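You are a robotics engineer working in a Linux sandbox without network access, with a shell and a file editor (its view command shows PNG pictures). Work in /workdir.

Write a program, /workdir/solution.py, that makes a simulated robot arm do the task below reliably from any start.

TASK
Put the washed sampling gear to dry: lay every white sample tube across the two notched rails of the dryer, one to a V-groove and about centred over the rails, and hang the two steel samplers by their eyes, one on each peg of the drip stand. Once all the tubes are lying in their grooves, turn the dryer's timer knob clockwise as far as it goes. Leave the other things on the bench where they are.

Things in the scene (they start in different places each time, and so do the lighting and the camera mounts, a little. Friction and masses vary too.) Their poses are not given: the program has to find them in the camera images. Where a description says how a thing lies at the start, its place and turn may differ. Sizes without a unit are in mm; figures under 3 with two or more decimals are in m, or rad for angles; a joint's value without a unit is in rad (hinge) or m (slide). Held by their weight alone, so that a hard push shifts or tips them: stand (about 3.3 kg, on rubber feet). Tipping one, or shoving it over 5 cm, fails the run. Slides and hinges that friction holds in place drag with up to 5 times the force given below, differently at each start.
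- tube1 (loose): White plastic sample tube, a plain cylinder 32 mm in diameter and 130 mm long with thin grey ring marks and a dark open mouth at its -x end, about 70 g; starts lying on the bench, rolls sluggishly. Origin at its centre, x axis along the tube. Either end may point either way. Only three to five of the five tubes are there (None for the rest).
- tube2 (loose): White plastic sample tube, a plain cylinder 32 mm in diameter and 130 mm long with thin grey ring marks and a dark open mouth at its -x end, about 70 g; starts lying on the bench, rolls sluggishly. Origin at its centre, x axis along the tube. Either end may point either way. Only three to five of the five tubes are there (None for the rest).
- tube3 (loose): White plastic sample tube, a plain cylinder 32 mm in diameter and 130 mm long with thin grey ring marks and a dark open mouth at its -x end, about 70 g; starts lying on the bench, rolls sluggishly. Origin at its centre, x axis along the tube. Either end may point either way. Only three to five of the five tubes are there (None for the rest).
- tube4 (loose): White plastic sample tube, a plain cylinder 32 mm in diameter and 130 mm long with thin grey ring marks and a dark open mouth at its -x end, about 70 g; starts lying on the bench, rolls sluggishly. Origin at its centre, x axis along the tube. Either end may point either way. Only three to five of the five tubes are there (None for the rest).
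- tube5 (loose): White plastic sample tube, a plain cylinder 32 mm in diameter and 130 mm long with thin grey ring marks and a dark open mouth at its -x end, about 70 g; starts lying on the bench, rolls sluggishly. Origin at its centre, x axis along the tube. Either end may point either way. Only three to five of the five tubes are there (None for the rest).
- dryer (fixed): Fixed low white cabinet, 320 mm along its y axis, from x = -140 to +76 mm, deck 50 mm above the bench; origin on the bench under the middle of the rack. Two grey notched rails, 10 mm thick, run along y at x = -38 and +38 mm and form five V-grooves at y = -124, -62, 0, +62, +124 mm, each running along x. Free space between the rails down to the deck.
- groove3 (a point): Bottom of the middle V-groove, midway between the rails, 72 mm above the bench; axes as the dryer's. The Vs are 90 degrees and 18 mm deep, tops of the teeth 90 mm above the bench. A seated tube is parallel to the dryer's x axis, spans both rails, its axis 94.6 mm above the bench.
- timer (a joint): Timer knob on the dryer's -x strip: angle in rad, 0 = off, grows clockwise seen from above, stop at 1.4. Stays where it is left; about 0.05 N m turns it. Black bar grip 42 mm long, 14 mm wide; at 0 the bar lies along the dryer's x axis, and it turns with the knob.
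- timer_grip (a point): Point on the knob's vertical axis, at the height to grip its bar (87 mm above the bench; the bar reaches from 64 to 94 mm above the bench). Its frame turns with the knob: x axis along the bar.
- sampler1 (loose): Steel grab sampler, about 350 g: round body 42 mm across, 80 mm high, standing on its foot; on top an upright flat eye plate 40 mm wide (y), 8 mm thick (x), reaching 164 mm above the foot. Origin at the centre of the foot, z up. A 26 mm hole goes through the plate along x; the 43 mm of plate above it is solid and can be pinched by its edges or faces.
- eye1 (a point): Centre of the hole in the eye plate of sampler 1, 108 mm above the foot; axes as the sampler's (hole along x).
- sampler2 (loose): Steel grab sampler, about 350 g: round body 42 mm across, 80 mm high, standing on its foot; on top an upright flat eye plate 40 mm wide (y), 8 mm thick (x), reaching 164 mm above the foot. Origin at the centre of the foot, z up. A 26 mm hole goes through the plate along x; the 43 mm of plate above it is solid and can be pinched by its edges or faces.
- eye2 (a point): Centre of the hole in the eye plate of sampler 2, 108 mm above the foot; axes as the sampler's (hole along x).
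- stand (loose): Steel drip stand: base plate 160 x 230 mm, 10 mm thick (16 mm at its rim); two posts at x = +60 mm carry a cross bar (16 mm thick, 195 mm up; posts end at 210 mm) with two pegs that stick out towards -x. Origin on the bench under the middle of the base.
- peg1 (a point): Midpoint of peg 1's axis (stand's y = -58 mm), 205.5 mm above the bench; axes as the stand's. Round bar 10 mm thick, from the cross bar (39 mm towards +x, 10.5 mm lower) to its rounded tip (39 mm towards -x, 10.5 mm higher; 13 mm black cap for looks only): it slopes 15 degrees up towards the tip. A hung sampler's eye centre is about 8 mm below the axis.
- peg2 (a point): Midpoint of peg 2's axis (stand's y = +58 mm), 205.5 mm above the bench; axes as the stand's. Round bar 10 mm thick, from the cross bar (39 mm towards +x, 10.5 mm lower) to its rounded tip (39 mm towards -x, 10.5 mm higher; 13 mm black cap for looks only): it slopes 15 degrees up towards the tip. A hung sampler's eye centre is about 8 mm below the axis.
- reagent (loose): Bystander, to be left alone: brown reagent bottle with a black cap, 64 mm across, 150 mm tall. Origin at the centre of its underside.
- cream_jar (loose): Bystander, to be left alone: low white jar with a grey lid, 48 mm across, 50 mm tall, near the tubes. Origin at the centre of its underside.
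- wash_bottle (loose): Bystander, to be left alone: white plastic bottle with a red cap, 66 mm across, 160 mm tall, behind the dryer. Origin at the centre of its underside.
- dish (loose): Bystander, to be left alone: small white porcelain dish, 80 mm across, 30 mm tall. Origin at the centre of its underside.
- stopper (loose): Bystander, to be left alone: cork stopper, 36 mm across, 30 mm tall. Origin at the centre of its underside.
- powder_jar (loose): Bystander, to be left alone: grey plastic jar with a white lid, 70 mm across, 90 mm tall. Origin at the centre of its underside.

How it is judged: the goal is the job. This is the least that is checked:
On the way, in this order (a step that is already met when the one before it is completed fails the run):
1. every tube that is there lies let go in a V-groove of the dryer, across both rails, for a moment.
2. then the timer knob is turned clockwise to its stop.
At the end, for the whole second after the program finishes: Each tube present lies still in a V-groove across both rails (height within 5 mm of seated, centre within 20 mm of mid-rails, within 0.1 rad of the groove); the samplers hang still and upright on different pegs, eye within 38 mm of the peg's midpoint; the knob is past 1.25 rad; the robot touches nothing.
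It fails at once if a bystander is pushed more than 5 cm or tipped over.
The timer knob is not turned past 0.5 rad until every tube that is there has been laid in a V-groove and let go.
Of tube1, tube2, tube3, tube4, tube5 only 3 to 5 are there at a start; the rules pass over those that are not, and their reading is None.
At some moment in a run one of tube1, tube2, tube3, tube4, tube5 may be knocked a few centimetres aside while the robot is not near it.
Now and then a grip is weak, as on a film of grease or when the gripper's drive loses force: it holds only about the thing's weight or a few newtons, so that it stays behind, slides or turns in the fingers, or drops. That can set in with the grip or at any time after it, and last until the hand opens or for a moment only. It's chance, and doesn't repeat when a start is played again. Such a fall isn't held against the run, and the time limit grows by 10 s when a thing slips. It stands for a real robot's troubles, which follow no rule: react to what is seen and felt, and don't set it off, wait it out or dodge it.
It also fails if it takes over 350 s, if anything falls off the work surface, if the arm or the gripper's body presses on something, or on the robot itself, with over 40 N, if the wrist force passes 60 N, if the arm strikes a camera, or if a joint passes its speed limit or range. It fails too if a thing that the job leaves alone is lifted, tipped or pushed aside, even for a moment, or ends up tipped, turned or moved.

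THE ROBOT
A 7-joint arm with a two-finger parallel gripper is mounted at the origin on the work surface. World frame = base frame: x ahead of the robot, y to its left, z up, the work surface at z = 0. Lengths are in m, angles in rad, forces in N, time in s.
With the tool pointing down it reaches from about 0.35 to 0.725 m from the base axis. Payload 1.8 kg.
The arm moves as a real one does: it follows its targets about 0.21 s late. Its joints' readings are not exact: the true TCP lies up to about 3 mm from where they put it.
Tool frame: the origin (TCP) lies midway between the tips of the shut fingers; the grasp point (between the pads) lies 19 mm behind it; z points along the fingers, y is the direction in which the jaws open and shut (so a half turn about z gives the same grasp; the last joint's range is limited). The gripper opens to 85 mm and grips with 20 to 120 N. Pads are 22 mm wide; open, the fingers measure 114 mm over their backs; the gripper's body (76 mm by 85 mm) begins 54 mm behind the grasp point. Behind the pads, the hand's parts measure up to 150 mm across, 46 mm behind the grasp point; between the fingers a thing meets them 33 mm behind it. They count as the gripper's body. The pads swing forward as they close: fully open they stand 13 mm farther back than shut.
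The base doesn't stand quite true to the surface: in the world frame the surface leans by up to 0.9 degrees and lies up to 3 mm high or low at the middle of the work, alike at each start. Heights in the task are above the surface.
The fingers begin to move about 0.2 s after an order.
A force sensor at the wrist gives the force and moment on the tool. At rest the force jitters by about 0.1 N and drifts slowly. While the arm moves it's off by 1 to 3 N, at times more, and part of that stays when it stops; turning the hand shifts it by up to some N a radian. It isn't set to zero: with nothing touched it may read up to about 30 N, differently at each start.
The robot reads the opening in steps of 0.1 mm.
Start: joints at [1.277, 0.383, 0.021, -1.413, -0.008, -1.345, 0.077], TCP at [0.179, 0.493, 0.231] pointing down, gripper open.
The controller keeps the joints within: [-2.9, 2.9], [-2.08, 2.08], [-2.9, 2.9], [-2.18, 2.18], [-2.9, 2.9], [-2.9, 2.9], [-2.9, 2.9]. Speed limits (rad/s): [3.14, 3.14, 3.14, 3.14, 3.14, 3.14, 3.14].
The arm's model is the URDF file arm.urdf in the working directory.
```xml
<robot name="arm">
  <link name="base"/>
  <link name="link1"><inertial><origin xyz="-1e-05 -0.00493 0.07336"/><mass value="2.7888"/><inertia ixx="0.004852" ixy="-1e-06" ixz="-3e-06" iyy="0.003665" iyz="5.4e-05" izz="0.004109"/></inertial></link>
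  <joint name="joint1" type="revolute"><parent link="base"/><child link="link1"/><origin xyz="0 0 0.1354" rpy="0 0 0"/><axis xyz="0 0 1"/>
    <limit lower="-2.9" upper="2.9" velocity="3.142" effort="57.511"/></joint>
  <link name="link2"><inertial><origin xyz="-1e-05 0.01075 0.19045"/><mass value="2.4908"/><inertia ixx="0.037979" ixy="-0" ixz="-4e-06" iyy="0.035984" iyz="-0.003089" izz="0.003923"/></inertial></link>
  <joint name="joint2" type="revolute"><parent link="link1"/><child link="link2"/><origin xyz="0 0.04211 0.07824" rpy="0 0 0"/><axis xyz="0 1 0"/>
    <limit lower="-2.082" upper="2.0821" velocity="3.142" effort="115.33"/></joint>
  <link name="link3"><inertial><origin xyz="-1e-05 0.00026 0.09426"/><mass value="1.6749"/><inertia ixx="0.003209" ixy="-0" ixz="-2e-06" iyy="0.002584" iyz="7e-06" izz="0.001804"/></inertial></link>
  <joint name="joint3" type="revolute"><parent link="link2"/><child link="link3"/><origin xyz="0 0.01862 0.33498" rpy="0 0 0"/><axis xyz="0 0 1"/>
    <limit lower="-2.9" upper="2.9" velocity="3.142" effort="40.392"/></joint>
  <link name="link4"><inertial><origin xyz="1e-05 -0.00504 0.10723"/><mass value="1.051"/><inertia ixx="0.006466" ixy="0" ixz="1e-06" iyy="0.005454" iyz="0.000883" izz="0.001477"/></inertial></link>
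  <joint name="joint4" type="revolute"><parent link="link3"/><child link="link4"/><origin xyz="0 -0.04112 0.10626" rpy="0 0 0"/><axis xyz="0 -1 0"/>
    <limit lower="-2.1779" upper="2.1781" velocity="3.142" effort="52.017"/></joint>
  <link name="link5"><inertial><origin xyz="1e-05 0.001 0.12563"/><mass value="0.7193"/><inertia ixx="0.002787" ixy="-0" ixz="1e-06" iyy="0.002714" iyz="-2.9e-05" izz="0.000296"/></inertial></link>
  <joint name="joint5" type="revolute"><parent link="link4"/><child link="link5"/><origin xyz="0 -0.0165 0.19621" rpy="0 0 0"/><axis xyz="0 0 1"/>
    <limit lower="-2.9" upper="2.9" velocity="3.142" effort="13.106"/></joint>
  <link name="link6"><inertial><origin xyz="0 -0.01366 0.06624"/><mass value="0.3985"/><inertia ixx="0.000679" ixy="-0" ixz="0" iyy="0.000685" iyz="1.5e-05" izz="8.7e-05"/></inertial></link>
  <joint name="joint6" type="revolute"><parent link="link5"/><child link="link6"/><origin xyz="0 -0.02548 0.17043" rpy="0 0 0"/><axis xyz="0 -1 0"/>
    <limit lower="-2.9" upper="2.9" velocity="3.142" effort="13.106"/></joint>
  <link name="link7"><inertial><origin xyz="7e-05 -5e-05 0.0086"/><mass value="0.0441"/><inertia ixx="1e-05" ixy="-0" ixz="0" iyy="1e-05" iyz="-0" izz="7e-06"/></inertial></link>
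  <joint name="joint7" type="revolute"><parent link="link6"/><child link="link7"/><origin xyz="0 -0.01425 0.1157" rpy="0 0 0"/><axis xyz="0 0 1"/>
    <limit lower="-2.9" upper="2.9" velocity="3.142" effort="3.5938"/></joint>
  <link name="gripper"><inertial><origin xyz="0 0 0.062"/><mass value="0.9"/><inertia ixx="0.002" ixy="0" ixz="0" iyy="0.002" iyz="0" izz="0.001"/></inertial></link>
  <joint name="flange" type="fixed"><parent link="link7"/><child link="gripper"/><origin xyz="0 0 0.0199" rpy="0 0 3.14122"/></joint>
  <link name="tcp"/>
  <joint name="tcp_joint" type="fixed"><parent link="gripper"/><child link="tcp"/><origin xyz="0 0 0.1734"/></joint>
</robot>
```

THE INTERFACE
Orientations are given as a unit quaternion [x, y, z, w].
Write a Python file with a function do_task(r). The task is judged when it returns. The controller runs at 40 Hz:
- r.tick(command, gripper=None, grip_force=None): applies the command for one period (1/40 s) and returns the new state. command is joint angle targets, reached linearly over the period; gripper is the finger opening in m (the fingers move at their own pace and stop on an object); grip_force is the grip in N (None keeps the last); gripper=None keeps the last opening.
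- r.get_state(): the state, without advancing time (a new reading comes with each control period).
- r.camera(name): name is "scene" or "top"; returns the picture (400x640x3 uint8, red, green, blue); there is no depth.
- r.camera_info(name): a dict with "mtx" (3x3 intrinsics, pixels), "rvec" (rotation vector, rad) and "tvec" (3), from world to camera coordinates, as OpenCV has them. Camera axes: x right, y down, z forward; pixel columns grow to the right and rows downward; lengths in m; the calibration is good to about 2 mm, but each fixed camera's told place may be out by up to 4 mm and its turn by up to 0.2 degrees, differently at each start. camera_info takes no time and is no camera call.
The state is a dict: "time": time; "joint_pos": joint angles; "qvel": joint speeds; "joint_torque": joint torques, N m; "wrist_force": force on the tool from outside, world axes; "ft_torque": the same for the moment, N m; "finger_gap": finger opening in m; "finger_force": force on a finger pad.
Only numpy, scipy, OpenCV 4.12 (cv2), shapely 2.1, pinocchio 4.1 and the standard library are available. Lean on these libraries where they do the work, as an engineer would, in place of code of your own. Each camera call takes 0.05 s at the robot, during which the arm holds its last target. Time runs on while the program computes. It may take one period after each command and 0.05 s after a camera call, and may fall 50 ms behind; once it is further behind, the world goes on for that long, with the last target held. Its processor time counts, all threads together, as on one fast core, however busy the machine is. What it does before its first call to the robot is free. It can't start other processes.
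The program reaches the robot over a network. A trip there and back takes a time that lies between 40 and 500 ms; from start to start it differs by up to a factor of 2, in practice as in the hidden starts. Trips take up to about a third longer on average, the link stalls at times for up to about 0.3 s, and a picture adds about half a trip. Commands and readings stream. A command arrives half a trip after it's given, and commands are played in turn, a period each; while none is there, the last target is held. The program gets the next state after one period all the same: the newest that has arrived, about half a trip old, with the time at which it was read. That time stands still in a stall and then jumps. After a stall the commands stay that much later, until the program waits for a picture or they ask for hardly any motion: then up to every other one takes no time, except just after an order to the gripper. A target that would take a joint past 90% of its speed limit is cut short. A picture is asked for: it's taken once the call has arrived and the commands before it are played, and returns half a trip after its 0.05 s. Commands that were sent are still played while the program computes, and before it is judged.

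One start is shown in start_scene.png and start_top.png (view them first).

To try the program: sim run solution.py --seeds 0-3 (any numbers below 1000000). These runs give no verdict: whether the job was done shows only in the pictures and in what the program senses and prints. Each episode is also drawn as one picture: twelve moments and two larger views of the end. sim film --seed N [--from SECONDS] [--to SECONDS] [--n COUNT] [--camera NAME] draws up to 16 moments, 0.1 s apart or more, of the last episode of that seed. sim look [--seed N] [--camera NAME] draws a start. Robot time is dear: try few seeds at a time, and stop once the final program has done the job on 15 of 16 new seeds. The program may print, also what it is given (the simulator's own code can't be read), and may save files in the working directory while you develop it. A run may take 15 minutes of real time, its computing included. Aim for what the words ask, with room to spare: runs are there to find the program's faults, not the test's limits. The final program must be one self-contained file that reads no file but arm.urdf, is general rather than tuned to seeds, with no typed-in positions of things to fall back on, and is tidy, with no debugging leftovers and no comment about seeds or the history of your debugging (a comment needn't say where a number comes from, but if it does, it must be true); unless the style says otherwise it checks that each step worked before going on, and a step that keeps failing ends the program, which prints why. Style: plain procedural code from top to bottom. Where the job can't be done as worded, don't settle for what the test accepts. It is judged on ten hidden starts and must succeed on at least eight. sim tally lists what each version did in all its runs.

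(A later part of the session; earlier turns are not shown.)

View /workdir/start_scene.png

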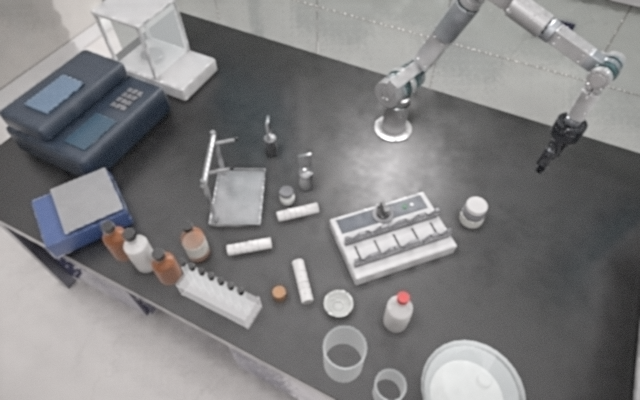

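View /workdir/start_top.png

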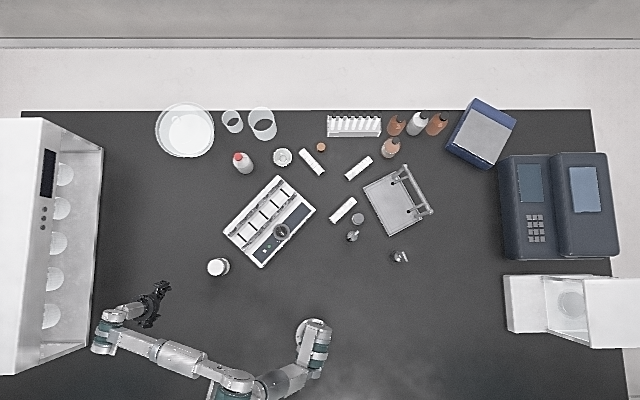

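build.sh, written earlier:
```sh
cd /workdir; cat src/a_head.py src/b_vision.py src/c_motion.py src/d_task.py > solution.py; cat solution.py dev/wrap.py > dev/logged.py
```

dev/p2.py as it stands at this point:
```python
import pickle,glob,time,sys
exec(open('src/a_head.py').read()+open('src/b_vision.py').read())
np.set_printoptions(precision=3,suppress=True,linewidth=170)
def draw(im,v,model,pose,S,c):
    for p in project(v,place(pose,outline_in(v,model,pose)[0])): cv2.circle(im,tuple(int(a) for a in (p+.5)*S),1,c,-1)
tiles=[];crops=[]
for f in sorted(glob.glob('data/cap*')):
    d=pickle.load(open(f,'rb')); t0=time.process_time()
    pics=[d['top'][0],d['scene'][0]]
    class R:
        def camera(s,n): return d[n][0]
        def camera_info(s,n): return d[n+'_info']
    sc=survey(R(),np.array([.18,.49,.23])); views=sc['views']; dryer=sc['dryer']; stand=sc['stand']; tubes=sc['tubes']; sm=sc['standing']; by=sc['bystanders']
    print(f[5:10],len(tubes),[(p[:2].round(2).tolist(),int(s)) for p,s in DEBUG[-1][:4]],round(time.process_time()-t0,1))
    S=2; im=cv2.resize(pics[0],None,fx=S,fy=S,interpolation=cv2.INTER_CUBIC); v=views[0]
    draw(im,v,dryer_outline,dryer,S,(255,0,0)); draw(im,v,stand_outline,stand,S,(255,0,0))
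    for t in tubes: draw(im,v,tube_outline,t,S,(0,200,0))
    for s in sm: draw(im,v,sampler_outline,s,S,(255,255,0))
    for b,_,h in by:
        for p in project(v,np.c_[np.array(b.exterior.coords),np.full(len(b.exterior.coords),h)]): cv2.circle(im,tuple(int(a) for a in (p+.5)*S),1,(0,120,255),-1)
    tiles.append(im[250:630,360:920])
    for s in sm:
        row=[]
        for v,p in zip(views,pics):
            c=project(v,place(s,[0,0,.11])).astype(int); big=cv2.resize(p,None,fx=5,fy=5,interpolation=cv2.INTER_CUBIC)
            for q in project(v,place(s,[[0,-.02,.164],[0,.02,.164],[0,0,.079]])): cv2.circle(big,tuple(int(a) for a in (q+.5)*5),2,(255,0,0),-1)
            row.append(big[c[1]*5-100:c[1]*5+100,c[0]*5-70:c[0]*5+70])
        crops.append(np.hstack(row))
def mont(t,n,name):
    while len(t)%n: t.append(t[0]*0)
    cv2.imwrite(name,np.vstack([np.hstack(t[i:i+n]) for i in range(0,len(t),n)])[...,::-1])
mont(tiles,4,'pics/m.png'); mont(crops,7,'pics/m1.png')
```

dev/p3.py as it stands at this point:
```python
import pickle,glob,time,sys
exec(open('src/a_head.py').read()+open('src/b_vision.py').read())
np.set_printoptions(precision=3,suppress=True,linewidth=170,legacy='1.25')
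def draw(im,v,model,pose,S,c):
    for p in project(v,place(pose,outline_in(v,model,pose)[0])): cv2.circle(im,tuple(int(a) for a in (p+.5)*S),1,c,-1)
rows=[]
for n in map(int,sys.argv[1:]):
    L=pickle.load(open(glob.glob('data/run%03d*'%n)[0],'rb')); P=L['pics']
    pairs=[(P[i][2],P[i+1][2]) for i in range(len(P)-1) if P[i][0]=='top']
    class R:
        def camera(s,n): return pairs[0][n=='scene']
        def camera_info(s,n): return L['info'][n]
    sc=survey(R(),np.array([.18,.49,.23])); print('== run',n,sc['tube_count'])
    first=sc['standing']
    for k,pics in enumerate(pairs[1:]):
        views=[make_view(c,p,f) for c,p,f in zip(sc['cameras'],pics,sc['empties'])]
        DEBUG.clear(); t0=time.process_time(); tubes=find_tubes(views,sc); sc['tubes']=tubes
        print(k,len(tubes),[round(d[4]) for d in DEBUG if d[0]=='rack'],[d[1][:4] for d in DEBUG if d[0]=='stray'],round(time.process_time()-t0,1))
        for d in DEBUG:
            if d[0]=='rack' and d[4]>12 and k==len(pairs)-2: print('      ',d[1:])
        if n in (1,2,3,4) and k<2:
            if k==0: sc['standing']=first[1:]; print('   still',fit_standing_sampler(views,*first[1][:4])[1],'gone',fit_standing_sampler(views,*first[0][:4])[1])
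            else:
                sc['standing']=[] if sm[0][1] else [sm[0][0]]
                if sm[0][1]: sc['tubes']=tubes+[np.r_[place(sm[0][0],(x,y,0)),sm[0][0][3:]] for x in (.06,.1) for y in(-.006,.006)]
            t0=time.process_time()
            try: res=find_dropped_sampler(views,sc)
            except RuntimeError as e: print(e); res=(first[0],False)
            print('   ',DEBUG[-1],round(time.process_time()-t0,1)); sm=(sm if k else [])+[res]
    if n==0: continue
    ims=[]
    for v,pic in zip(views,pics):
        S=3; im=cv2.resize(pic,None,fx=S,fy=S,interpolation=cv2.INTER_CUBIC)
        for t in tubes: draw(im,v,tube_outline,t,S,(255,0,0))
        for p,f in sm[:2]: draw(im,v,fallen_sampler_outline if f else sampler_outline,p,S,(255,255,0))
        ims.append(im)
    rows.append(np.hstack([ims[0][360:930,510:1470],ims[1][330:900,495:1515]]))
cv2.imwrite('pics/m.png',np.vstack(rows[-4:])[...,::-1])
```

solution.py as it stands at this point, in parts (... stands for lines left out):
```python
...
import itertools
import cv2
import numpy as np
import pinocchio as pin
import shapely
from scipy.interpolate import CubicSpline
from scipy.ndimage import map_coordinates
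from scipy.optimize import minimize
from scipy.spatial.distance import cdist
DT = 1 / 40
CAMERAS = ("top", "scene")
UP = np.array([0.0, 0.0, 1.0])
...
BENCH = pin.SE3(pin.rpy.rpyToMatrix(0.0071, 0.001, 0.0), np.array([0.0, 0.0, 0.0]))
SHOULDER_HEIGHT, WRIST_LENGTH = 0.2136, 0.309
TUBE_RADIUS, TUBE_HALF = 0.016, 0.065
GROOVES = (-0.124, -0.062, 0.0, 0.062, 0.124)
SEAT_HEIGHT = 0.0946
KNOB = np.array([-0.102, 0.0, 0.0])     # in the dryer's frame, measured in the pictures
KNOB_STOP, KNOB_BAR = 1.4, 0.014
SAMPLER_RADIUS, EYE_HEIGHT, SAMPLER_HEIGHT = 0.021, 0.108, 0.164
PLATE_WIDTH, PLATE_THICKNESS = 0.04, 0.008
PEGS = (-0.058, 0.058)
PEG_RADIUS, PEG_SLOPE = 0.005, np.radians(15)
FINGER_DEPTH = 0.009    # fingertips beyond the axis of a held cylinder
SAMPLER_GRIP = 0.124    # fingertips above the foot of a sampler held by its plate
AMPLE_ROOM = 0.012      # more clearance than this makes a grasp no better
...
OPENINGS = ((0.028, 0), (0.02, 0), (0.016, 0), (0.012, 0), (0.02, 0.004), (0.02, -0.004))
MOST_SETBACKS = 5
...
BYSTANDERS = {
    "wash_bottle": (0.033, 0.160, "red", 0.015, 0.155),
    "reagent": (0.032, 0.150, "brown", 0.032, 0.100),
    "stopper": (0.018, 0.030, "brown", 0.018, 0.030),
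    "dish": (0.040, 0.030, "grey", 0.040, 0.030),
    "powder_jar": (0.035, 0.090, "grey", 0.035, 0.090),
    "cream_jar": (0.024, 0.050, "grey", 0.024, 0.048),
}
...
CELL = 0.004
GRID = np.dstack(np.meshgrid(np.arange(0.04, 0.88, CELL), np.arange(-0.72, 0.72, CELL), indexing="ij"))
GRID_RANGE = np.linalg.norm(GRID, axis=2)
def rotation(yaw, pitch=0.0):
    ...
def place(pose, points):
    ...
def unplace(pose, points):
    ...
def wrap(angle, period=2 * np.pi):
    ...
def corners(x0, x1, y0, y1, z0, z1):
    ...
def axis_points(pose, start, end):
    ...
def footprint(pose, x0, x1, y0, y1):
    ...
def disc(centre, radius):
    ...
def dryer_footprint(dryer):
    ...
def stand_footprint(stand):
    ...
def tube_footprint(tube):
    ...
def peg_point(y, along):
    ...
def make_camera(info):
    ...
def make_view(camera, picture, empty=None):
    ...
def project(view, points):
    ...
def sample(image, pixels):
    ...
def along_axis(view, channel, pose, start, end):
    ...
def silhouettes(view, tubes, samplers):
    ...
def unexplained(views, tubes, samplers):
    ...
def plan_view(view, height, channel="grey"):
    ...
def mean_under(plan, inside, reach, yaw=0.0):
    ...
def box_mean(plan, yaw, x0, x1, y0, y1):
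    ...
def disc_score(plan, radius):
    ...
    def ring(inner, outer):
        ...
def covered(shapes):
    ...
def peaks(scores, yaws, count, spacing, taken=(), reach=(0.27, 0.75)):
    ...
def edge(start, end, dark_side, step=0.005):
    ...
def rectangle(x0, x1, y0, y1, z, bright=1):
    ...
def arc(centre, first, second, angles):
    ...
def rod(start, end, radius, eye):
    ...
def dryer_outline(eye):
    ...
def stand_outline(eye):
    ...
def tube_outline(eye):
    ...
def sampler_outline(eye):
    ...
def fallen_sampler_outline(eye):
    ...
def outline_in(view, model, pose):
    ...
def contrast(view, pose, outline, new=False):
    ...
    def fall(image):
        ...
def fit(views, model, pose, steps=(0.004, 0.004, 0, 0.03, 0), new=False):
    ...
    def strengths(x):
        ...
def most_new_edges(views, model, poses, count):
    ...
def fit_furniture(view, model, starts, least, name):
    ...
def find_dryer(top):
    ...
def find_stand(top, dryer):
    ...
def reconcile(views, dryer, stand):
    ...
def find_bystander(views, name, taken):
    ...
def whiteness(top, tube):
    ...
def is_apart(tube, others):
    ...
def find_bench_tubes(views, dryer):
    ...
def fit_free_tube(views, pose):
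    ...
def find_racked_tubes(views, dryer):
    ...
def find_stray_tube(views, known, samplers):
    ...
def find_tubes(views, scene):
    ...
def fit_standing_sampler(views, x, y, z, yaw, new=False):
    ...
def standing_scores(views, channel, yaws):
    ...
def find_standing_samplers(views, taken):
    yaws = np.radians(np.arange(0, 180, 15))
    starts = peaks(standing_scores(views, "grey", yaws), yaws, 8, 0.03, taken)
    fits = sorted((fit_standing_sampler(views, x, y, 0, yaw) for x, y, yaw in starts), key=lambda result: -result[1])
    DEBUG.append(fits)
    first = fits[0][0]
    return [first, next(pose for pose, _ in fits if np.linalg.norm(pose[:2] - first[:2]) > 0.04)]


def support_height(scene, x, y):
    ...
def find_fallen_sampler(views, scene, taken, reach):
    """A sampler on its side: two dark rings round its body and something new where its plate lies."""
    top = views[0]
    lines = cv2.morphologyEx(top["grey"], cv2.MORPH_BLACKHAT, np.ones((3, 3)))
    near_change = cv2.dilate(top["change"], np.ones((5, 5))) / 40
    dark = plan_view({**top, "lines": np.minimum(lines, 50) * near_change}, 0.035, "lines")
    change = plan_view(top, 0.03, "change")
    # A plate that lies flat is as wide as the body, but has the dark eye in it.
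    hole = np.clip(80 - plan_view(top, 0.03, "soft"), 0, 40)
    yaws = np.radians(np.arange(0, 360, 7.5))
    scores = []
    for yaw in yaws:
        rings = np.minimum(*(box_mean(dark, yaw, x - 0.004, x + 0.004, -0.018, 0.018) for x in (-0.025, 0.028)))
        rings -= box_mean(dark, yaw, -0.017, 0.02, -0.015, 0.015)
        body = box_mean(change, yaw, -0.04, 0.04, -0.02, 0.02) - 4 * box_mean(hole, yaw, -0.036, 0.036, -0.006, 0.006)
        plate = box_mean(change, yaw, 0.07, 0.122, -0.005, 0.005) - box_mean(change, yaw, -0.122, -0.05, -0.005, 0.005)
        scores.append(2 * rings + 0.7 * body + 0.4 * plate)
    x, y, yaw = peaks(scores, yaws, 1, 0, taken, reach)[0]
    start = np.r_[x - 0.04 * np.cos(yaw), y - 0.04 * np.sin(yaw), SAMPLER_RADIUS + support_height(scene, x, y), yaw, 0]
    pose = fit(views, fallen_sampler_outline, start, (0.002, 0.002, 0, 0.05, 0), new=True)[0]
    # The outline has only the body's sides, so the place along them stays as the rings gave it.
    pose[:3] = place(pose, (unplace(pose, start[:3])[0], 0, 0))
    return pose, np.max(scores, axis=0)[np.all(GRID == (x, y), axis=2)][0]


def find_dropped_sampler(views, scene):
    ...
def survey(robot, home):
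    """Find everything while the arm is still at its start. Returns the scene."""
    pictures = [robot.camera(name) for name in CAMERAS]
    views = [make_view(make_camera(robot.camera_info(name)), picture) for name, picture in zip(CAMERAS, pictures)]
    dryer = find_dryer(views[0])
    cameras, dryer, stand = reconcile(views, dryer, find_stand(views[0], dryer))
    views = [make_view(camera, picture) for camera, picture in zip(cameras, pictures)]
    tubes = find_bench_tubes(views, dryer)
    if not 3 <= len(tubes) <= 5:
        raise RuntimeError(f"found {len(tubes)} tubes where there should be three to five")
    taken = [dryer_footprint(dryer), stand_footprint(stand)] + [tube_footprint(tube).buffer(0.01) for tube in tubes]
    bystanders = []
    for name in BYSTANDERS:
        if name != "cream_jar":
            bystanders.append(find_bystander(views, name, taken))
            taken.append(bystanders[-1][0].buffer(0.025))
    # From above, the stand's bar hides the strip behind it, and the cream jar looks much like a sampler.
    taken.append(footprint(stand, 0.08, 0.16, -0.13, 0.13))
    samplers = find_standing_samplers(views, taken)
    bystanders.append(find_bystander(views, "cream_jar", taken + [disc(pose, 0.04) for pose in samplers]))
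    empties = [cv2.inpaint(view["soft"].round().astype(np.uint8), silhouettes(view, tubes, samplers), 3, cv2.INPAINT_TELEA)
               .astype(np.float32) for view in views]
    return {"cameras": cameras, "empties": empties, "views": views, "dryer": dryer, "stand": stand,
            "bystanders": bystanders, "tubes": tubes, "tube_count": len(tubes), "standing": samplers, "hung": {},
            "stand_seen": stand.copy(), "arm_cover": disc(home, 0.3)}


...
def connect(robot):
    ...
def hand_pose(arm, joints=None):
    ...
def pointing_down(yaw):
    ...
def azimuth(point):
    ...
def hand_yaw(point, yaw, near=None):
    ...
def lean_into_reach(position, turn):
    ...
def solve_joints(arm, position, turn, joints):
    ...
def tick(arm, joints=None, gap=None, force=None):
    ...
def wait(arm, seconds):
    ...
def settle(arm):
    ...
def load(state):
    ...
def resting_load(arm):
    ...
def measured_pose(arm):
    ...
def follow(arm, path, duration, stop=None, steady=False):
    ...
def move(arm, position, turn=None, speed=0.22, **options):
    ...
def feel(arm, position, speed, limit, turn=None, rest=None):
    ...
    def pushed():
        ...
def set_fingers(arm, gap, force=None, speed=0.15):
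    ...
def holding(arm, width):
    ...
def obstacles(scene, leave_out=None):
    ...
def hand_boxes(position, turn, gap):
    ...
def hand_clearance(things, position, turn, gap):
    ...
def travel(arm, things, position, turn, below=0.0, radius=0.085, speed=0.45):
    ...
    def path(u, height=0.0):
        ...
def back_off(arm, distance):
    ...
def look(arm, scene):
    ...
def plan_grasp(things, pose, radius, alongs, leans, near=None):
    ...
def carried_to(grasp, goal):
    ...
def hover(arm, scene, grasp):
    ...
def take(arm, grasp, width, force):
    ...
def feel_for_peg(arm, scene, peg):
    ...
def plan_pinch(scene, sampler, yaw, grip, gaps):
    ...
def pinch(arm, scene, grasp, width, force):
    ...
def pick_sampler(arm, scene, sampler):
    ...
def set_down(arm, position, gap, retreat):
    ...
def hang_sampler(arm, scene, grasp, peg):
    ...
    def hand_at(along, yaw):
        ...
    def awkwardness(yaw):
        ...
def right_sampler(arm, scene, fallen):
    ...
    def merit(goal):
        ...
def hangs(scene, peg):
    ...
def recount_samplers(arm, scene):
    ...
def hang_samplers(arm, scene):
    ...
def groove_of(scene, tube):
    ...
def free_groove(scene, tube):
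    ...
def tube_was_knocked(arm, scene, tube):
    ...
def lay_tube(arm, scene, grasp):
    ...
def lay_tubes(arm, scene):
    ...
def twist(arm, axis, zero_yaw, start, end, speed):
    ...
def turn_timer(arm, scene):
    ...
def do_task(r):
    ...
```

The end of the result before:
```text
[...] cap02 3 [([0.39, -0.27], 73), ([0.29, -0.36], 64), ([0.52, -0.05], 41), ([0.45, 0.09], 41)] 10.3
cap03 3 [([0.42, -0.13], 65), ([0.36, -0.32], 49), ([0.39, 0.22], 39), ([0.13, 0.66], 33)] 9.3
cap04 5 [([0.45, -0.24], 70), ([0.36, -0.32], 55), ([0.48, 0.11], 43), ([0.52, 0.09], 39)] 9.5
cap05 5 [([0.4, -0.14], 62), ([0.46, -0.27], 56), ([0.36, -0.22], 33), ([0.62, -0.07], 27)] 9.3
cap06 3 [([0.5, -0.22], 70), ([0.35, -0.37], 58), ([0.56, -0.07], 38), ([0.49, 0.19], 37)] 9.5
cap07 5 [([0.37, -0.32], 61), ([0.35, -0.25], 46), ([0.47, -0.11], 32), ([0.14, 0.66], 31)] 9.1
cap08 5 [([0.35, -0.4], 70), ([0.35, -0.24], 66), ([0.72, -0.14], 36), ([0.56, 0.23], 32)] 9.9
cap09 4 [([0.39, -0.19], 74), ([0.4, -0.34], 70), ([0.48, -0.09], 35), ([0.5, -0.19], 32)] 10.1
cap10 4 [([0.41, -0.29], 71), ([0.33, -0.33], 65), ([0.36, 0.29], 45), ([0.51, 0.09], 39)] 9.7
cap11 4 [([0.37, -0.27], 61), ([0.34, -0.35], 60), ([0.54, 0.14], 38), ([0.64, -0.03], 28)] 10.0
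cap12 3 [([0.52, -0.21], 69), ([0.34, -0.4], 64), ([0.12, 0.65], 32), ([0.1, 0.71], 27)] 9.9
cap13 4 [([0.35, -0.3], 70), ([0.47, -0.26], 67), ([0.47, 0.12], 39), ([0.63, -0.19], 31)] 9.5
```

```bash
cd /workdir; python3 - <<'E'
s=open('src/b_vision.py').read()
s=s.replace("-0.036, 0.036, -0.006, 0.006)","-0.036, 0.046, -0.006, 0.006)").replace("scores.append(2 * rings +","scores.append(2 * np.minimum(rings, 14) +")
s=s.replace('''    DEBUG.append(fits)
    first = fits[0][0]
    return [first, next(pose for pose, _ in fits if np.linalg.norm(pose[:2] - first[:2]) > 0.04)]''','''    DEBUG.append([])
    samplers = []
    for pose, score in fits:
        if score > 25 and not shapely.union_all(taken + [disc(other, 0.04) for other in samplers]).contains(shapely.Point(pose[:2])):
            samplers.append(pose)
            DEBUG[-1].append((pose, score))
    if len(samplers) < len(PEGS):
        raise RuntimeError("cannot find both samplers")
    return samplers[:len(PEGS)]''')
s=s.replace("taken = [dryer_footprint(dryer), stand_footprint(stand)] + [tube_footprint(tube).buffer(0.01) for tube in tubes]","taken = [dryer_footprint(dryer).buffer(0.02), stand_footprint(stand)] + [tube_footprint(tube).buffer(0.018) for tube in tubes]")
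s=s.replace("    samplers = find_standing_samplers(views, taken)","    samplers = find_standing_samplers(views, taken + [disc(home, 0.3)])")
open('src/b_vision.py','w').write(s)
E
sh dev/build.sh
cat > dev/mock.py <<'E'
import pickle,glob,time
exec(open('solution.py').read())
np.set_printoptions(precision=3,suppress=True,linewidth=170,legacy='1.25')
C=[(1,(0.6,-0.39,0.021,.1,0)),(2,(0.32,-0.438,0.021,3.769,0)),(2,(0.496,-0.408,0.031,3.338,0)),(3,(0.429,-0.324,0.031,5.271,0)),(3,(0.49,-0.282,0.021,6.232,0)),(4,(0.33,-0.354,0.021,1.832,0))]
for n,pose in C:
    L=pickle.load(open(glob.glob('data/run%03d*'%n)[0],'rb')); P=L['pics']
    class R:
        def __init__(s): s.s=dict(L['ticks'][0][3]); s.Q=[]
        def camera(s,n): return P[n=='scene'][2]
        def camera_info(s,n): return L['info'][n]
        def get_state(s): return s.s
        def tick(s,q,gripper=None,grip_force=None):
            s.s=dict(s.s,time=s.s['time']+DT,joint_pos=np.array(q)); s.Q.append(np.array(q))
            if gripper is not None: s.s['finger_gap']=max(gripper,.041)
            return s.s
    r=R(); arm=connect(r); sc=survey(r,arm['home']); sc['standing']=[]; t=time.process_time()
    try: right_sampler(arm,sc,np.array(pose)); print('end',hand_pose(arm)[0])
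    except RuntimeError as e: print('ERR',e)
    if r.Q: Q=np.array(r.Q); print('T',len(Q)/40,'cpu',time.process_time()-t,Q.min(0),Q.max(0),abs(np.diff(Q,axis=0)).max(0)*40)
E
export OMP_NUM_THREADS=1; python3 dev/p3.py 1 2 3 4 | grep -E "sam|run" > /tmp/a & python3 dev/p2.py >/tmp/b & python3 dev/mock.py; wait; cat /tmp/a /tmp/b
```

```text
fallen [ 0.6   -0.39   0.021  0.1    0.   ] {'merit': 0.005599999999999999, 'room': 0.012, 'position': array([ 0.618, -0.388,  0.012]), 'turn': array([[ 0.995,  0.1  ,  0.   ],
       [ 0.1  , -0.995,  0.   ],
       [ 0.   ,  0.   , -1.   ]]), 'gap': 0.07, 'along': 0.018, 'lean': 0, 'pose': array([ 0.6  , -0.39 ,  0.021,  0.1  ,  0.   ])}
took 0.041 0.0
end [ 0.23  -0.352  0.2  ]
T 19.15 cpu 1.0711647000000006 [-0.933  0.143  0.026 -2.037 -0.019 -1.85  -0.609] [ 1.28   1.044  0.026 -0.317 -0.    -0.625  1.627] [1.25  0.539 0.    1.453 0.015 1.088 1.26 ]
fallen [ 0.32  -0.438  0.021  3.769  0.   ] {'merit': 0.012, 'room': 0.012, 'position': array([ 0.289, -0.461,  0.013]), 'turn': array([[-0.746, -0.587,  0.315],
       [-0.541,  0.81 ,  0.229],
       [-0.389, -0.   , -0.921]]), 'gap': 0.07, 'along': 0.042, 'lean': 0.4, 'pose': array([ 0.32 , -0.438,  0.021,  3.769,  0.   ])}
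took 0.041 0.0
end [ 0.19  -0.444  0.2  ]
T 21.725 cpu 0.7584475619999971 [-1.646  0.317  0.026 -1.787 -0.445 -1.784 -2.584] [ 1.28   0.98   0.026 -1.203  0.939 -0.962  1.315] [1.745 0.674 0.    0.585 1.671 0.899 1.721]
fallen [ 0.496 -0.408  0.031  3.338  0.   ] {'merit': -0.0044941943469390955, 'room': -0.0044941943469390955, 'position': array([ 0.457, -0.412,  0.023]), 'turn': array([[ 0.903,  0.195,  0.382],
       [ 0.18 , -0.981,  0.076],
       [ 0.389,  0.   , -0.921]]), 'gap': 0.062, 'along': 0.042, 'lean': 0.4, 'pose': array([ 0.496, -0.408,  0.031,  3.338,  0.   ])}
ERR there is no room to grasp the fallen sampler
fallen [ 0.429 -0.324  0.031  5.271  0.   ] {'merit': -0.00562623029763638, 'room': 0.002773769702363621, 'position': array([ 0.44 , -0.342,  0.023]), 'turn': array([[ 0.498, -0.848,  0.182],
       [-0.797, -0.53 , -0.291],
       [ 0.343,  0.   , -0.939]]), 'gap': 0.07, 'along': 0.018, 'lean': -0.35, 'pose': array([ 0.429, -0.324,  0.031,  5.271,  0.   ])}
took 0.041 0.0
end [ 0.247 -0.34   0.2  ]
T 17.0 cpu 0.6855152449999977 [-0.702  0.17   0.026 -2.078 -0.546 -1.385  0.072] [ 1.28   0.534  0.026 -1.385 -0.001 -0.377  2.291] [1.374 0.462 0.    0.612 0.424 0.957 1.808]
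fallen [ 0.49  -0.282  0.021  6.232  0.   ] {'merit': 0.007359014355142364, 'room': 0.008559014355142364, 'position': array([ 0.54 , -0.285,  0.013]), 'turn': array([[ 0.92 , -0.051, -0.389],
       [-0.047, -0.999,  0.02 ],
       [-0.389,  0.   , -0.921]]), 'gap': 0.062, 'along': 0.054, 'lean': 0.4, 'pose': array([ 0.49 , -0.282,  0.021,  6.232,  0.   ])}
took 0.041 0.0
end [ 0.199 -0.374  0.2  ]
T 21.875 cpu 0.9003751329999972 [-1.606  0.189  0.026 -1.946 -0.439 -2.178 -2.678] [ 1.28   1.051  0.026 -0.335  0.904 -0.936  0.072] [1.262 0.683 0.    1.055 1.538 0.886 1.719]
fallen [ 0.33  -0.354  0.021  1.832  0.   ] {'merit': 0.012, 'room': 0.012, 'position': array([ 0.319, -0.316,  0.012]), 'turn': array([[ 0.262, -0.964,  0.036],
       [-0.914, -0.26 , -0.313],
       [ 0.311,  0.049, -0.949]]), 'gap': 0.07, 'along': 0.042, 'lean': 0.4, 'pose': array([ 0.33 , -0.354,  0.021,  1.832,  0.   ])}
ERR the arm cannot reach [ 0.318 -0.304  0.079]
T 2.35 cpu 0.5443791829999967 [-0.532  0.068  0.026 -1.924 -0.307 -1.342  0.072] [ 1.28   0.389  0.026 -1.417 -0.001 -0.986  0.943] [1.465 0.258 0.    0.406 0.256 0.301 0.709]
== run 1 5
    ('sam', array([ 0.417, -0.354,  0.021,  1.34 ,  0.   ]), 26.983168, array([ 0.431, -0.306,  0.   ,  1.821,  0.   ]), 69.44072799682617) 4.5
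    ('sam', array([ 0.6  , -0.39 ,  0.021,  0.098,  0.   ]), 59.15546, array([ 0.633, -0.362,  0.   ,  1.755,  0.   ]), 29.754649543762206) 4.3
== run 2 4
    ('sam', array([ 0.32 , -0.438,  0.021,  3.769,  0.   ]), 62.77601, array([ 0.298, -0.425,  0.   ,  2.405,  0.   ]), 37.46975402832031) 4.3
    ('sam', array([ 0.495, -0.407,  0.031,  3.35 ,  0.   ]), 63.959526, array([ 0.384, -0.384,  0.   ,  1.88 ,  0.   ]), 41.92519702911377) 4.3
== run 3 5
    ('sam', array([ 0.43 , -0.324,  0.031,  5.251,  0.   ]), 65.12772, array([ 0.582, -0.269,  0.   ,  3.679,  0.   ]), 51.25614242553711) 4.1
    ('sam', array([ 0.484, -0.281,  0.021,  6.23 ,  0.   ]), 59.565807, array([ 0.582, -0.269,  0.   ,  0.538,  0.   ]), 51.17806816101074) 4.2
== run 4 3
    ('sam', array([ 0.33 , -0.354,  0.021,  1.832,  0.   ]), 62.79064, array([ 0.316, -0.309,  0.   ,  0.927,  0.   ]), 45.59613399505615) 2.7
    ('sam', array([ 0.241, -0.506,  0.021,  1.17 ,  0.   ]), 14.43577, array([ 0.287, -0.359,  0.   ,  1.779,  0.   ]), 72.76177597045898) 2.7
cap00 4 [([0.31, -0.32], 67), ([0.35, -0.37], 63), ([0.49, -0.24], 30)] 11.2
cap01 3 [([0.31, -0.31], 78), ([0.42, -0.15], 78), ([0.52, -0.16], 28)] 10.5
cap02 3 [([0.39, -0.27], 73), ([0.29, -0.36], 64), ([0.5, -0.25], 26)] 9.6
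cap03 3 [([0.42, -0.13], 65), ([0.36, -0.32], 49), ([0.5, -0.2], 28)] 7.7
cap04 5 [([0.45, -0.24], 70), ([0.36, -0.32], 55), ([0.46, -0.08], 38)] 6.3
cap05 5 [([0.4, -0.14], 62), ([0.46, -0.27], 56), ([0.36, -0.22], 33), ([0.66, 0.09], 25)] 9.8
cap06 3 [([0.5, -0.22], 70), ([0.35, -0.37], 58), ([0.4, -0.17], 31)] 9.9
cap07 5 [([0.37, -0.32], 61), ([0.35, -0.25], 46), ([0.51, -0.23], 30)] 9.6
cap08 5 [([0.35, -0.4], 70), ([0.35, -0.24], 66), ([0.54, -0.2], 30), ([0.61, -0.16], 26)] 9.8
cap09 4 [([0.39, -0.19], 74), ([0.4, -0.34], 70), ([0.5, -0.19], 32)] 9.9
cap10 4 [([0.41, -0.29], 71), ([0.33, -0.33], 65)] 9.1
cap11 4 [([0.37, -0.27], 61), ([0.34, -0.35], 60), ([0.64, -0.03], 28)] 9.3
cap12 3 [([0.52, -0.21], 69), ([0.34, -0.4], 64), ([0.44, -0.21], 26)] 9.3
cap13 4 [([0.35, -0.3], 70), ([0.47, -0.26], 67), ([0.4, -0.17], 29), ([0.54, -0.2], 26)] 9.5
```

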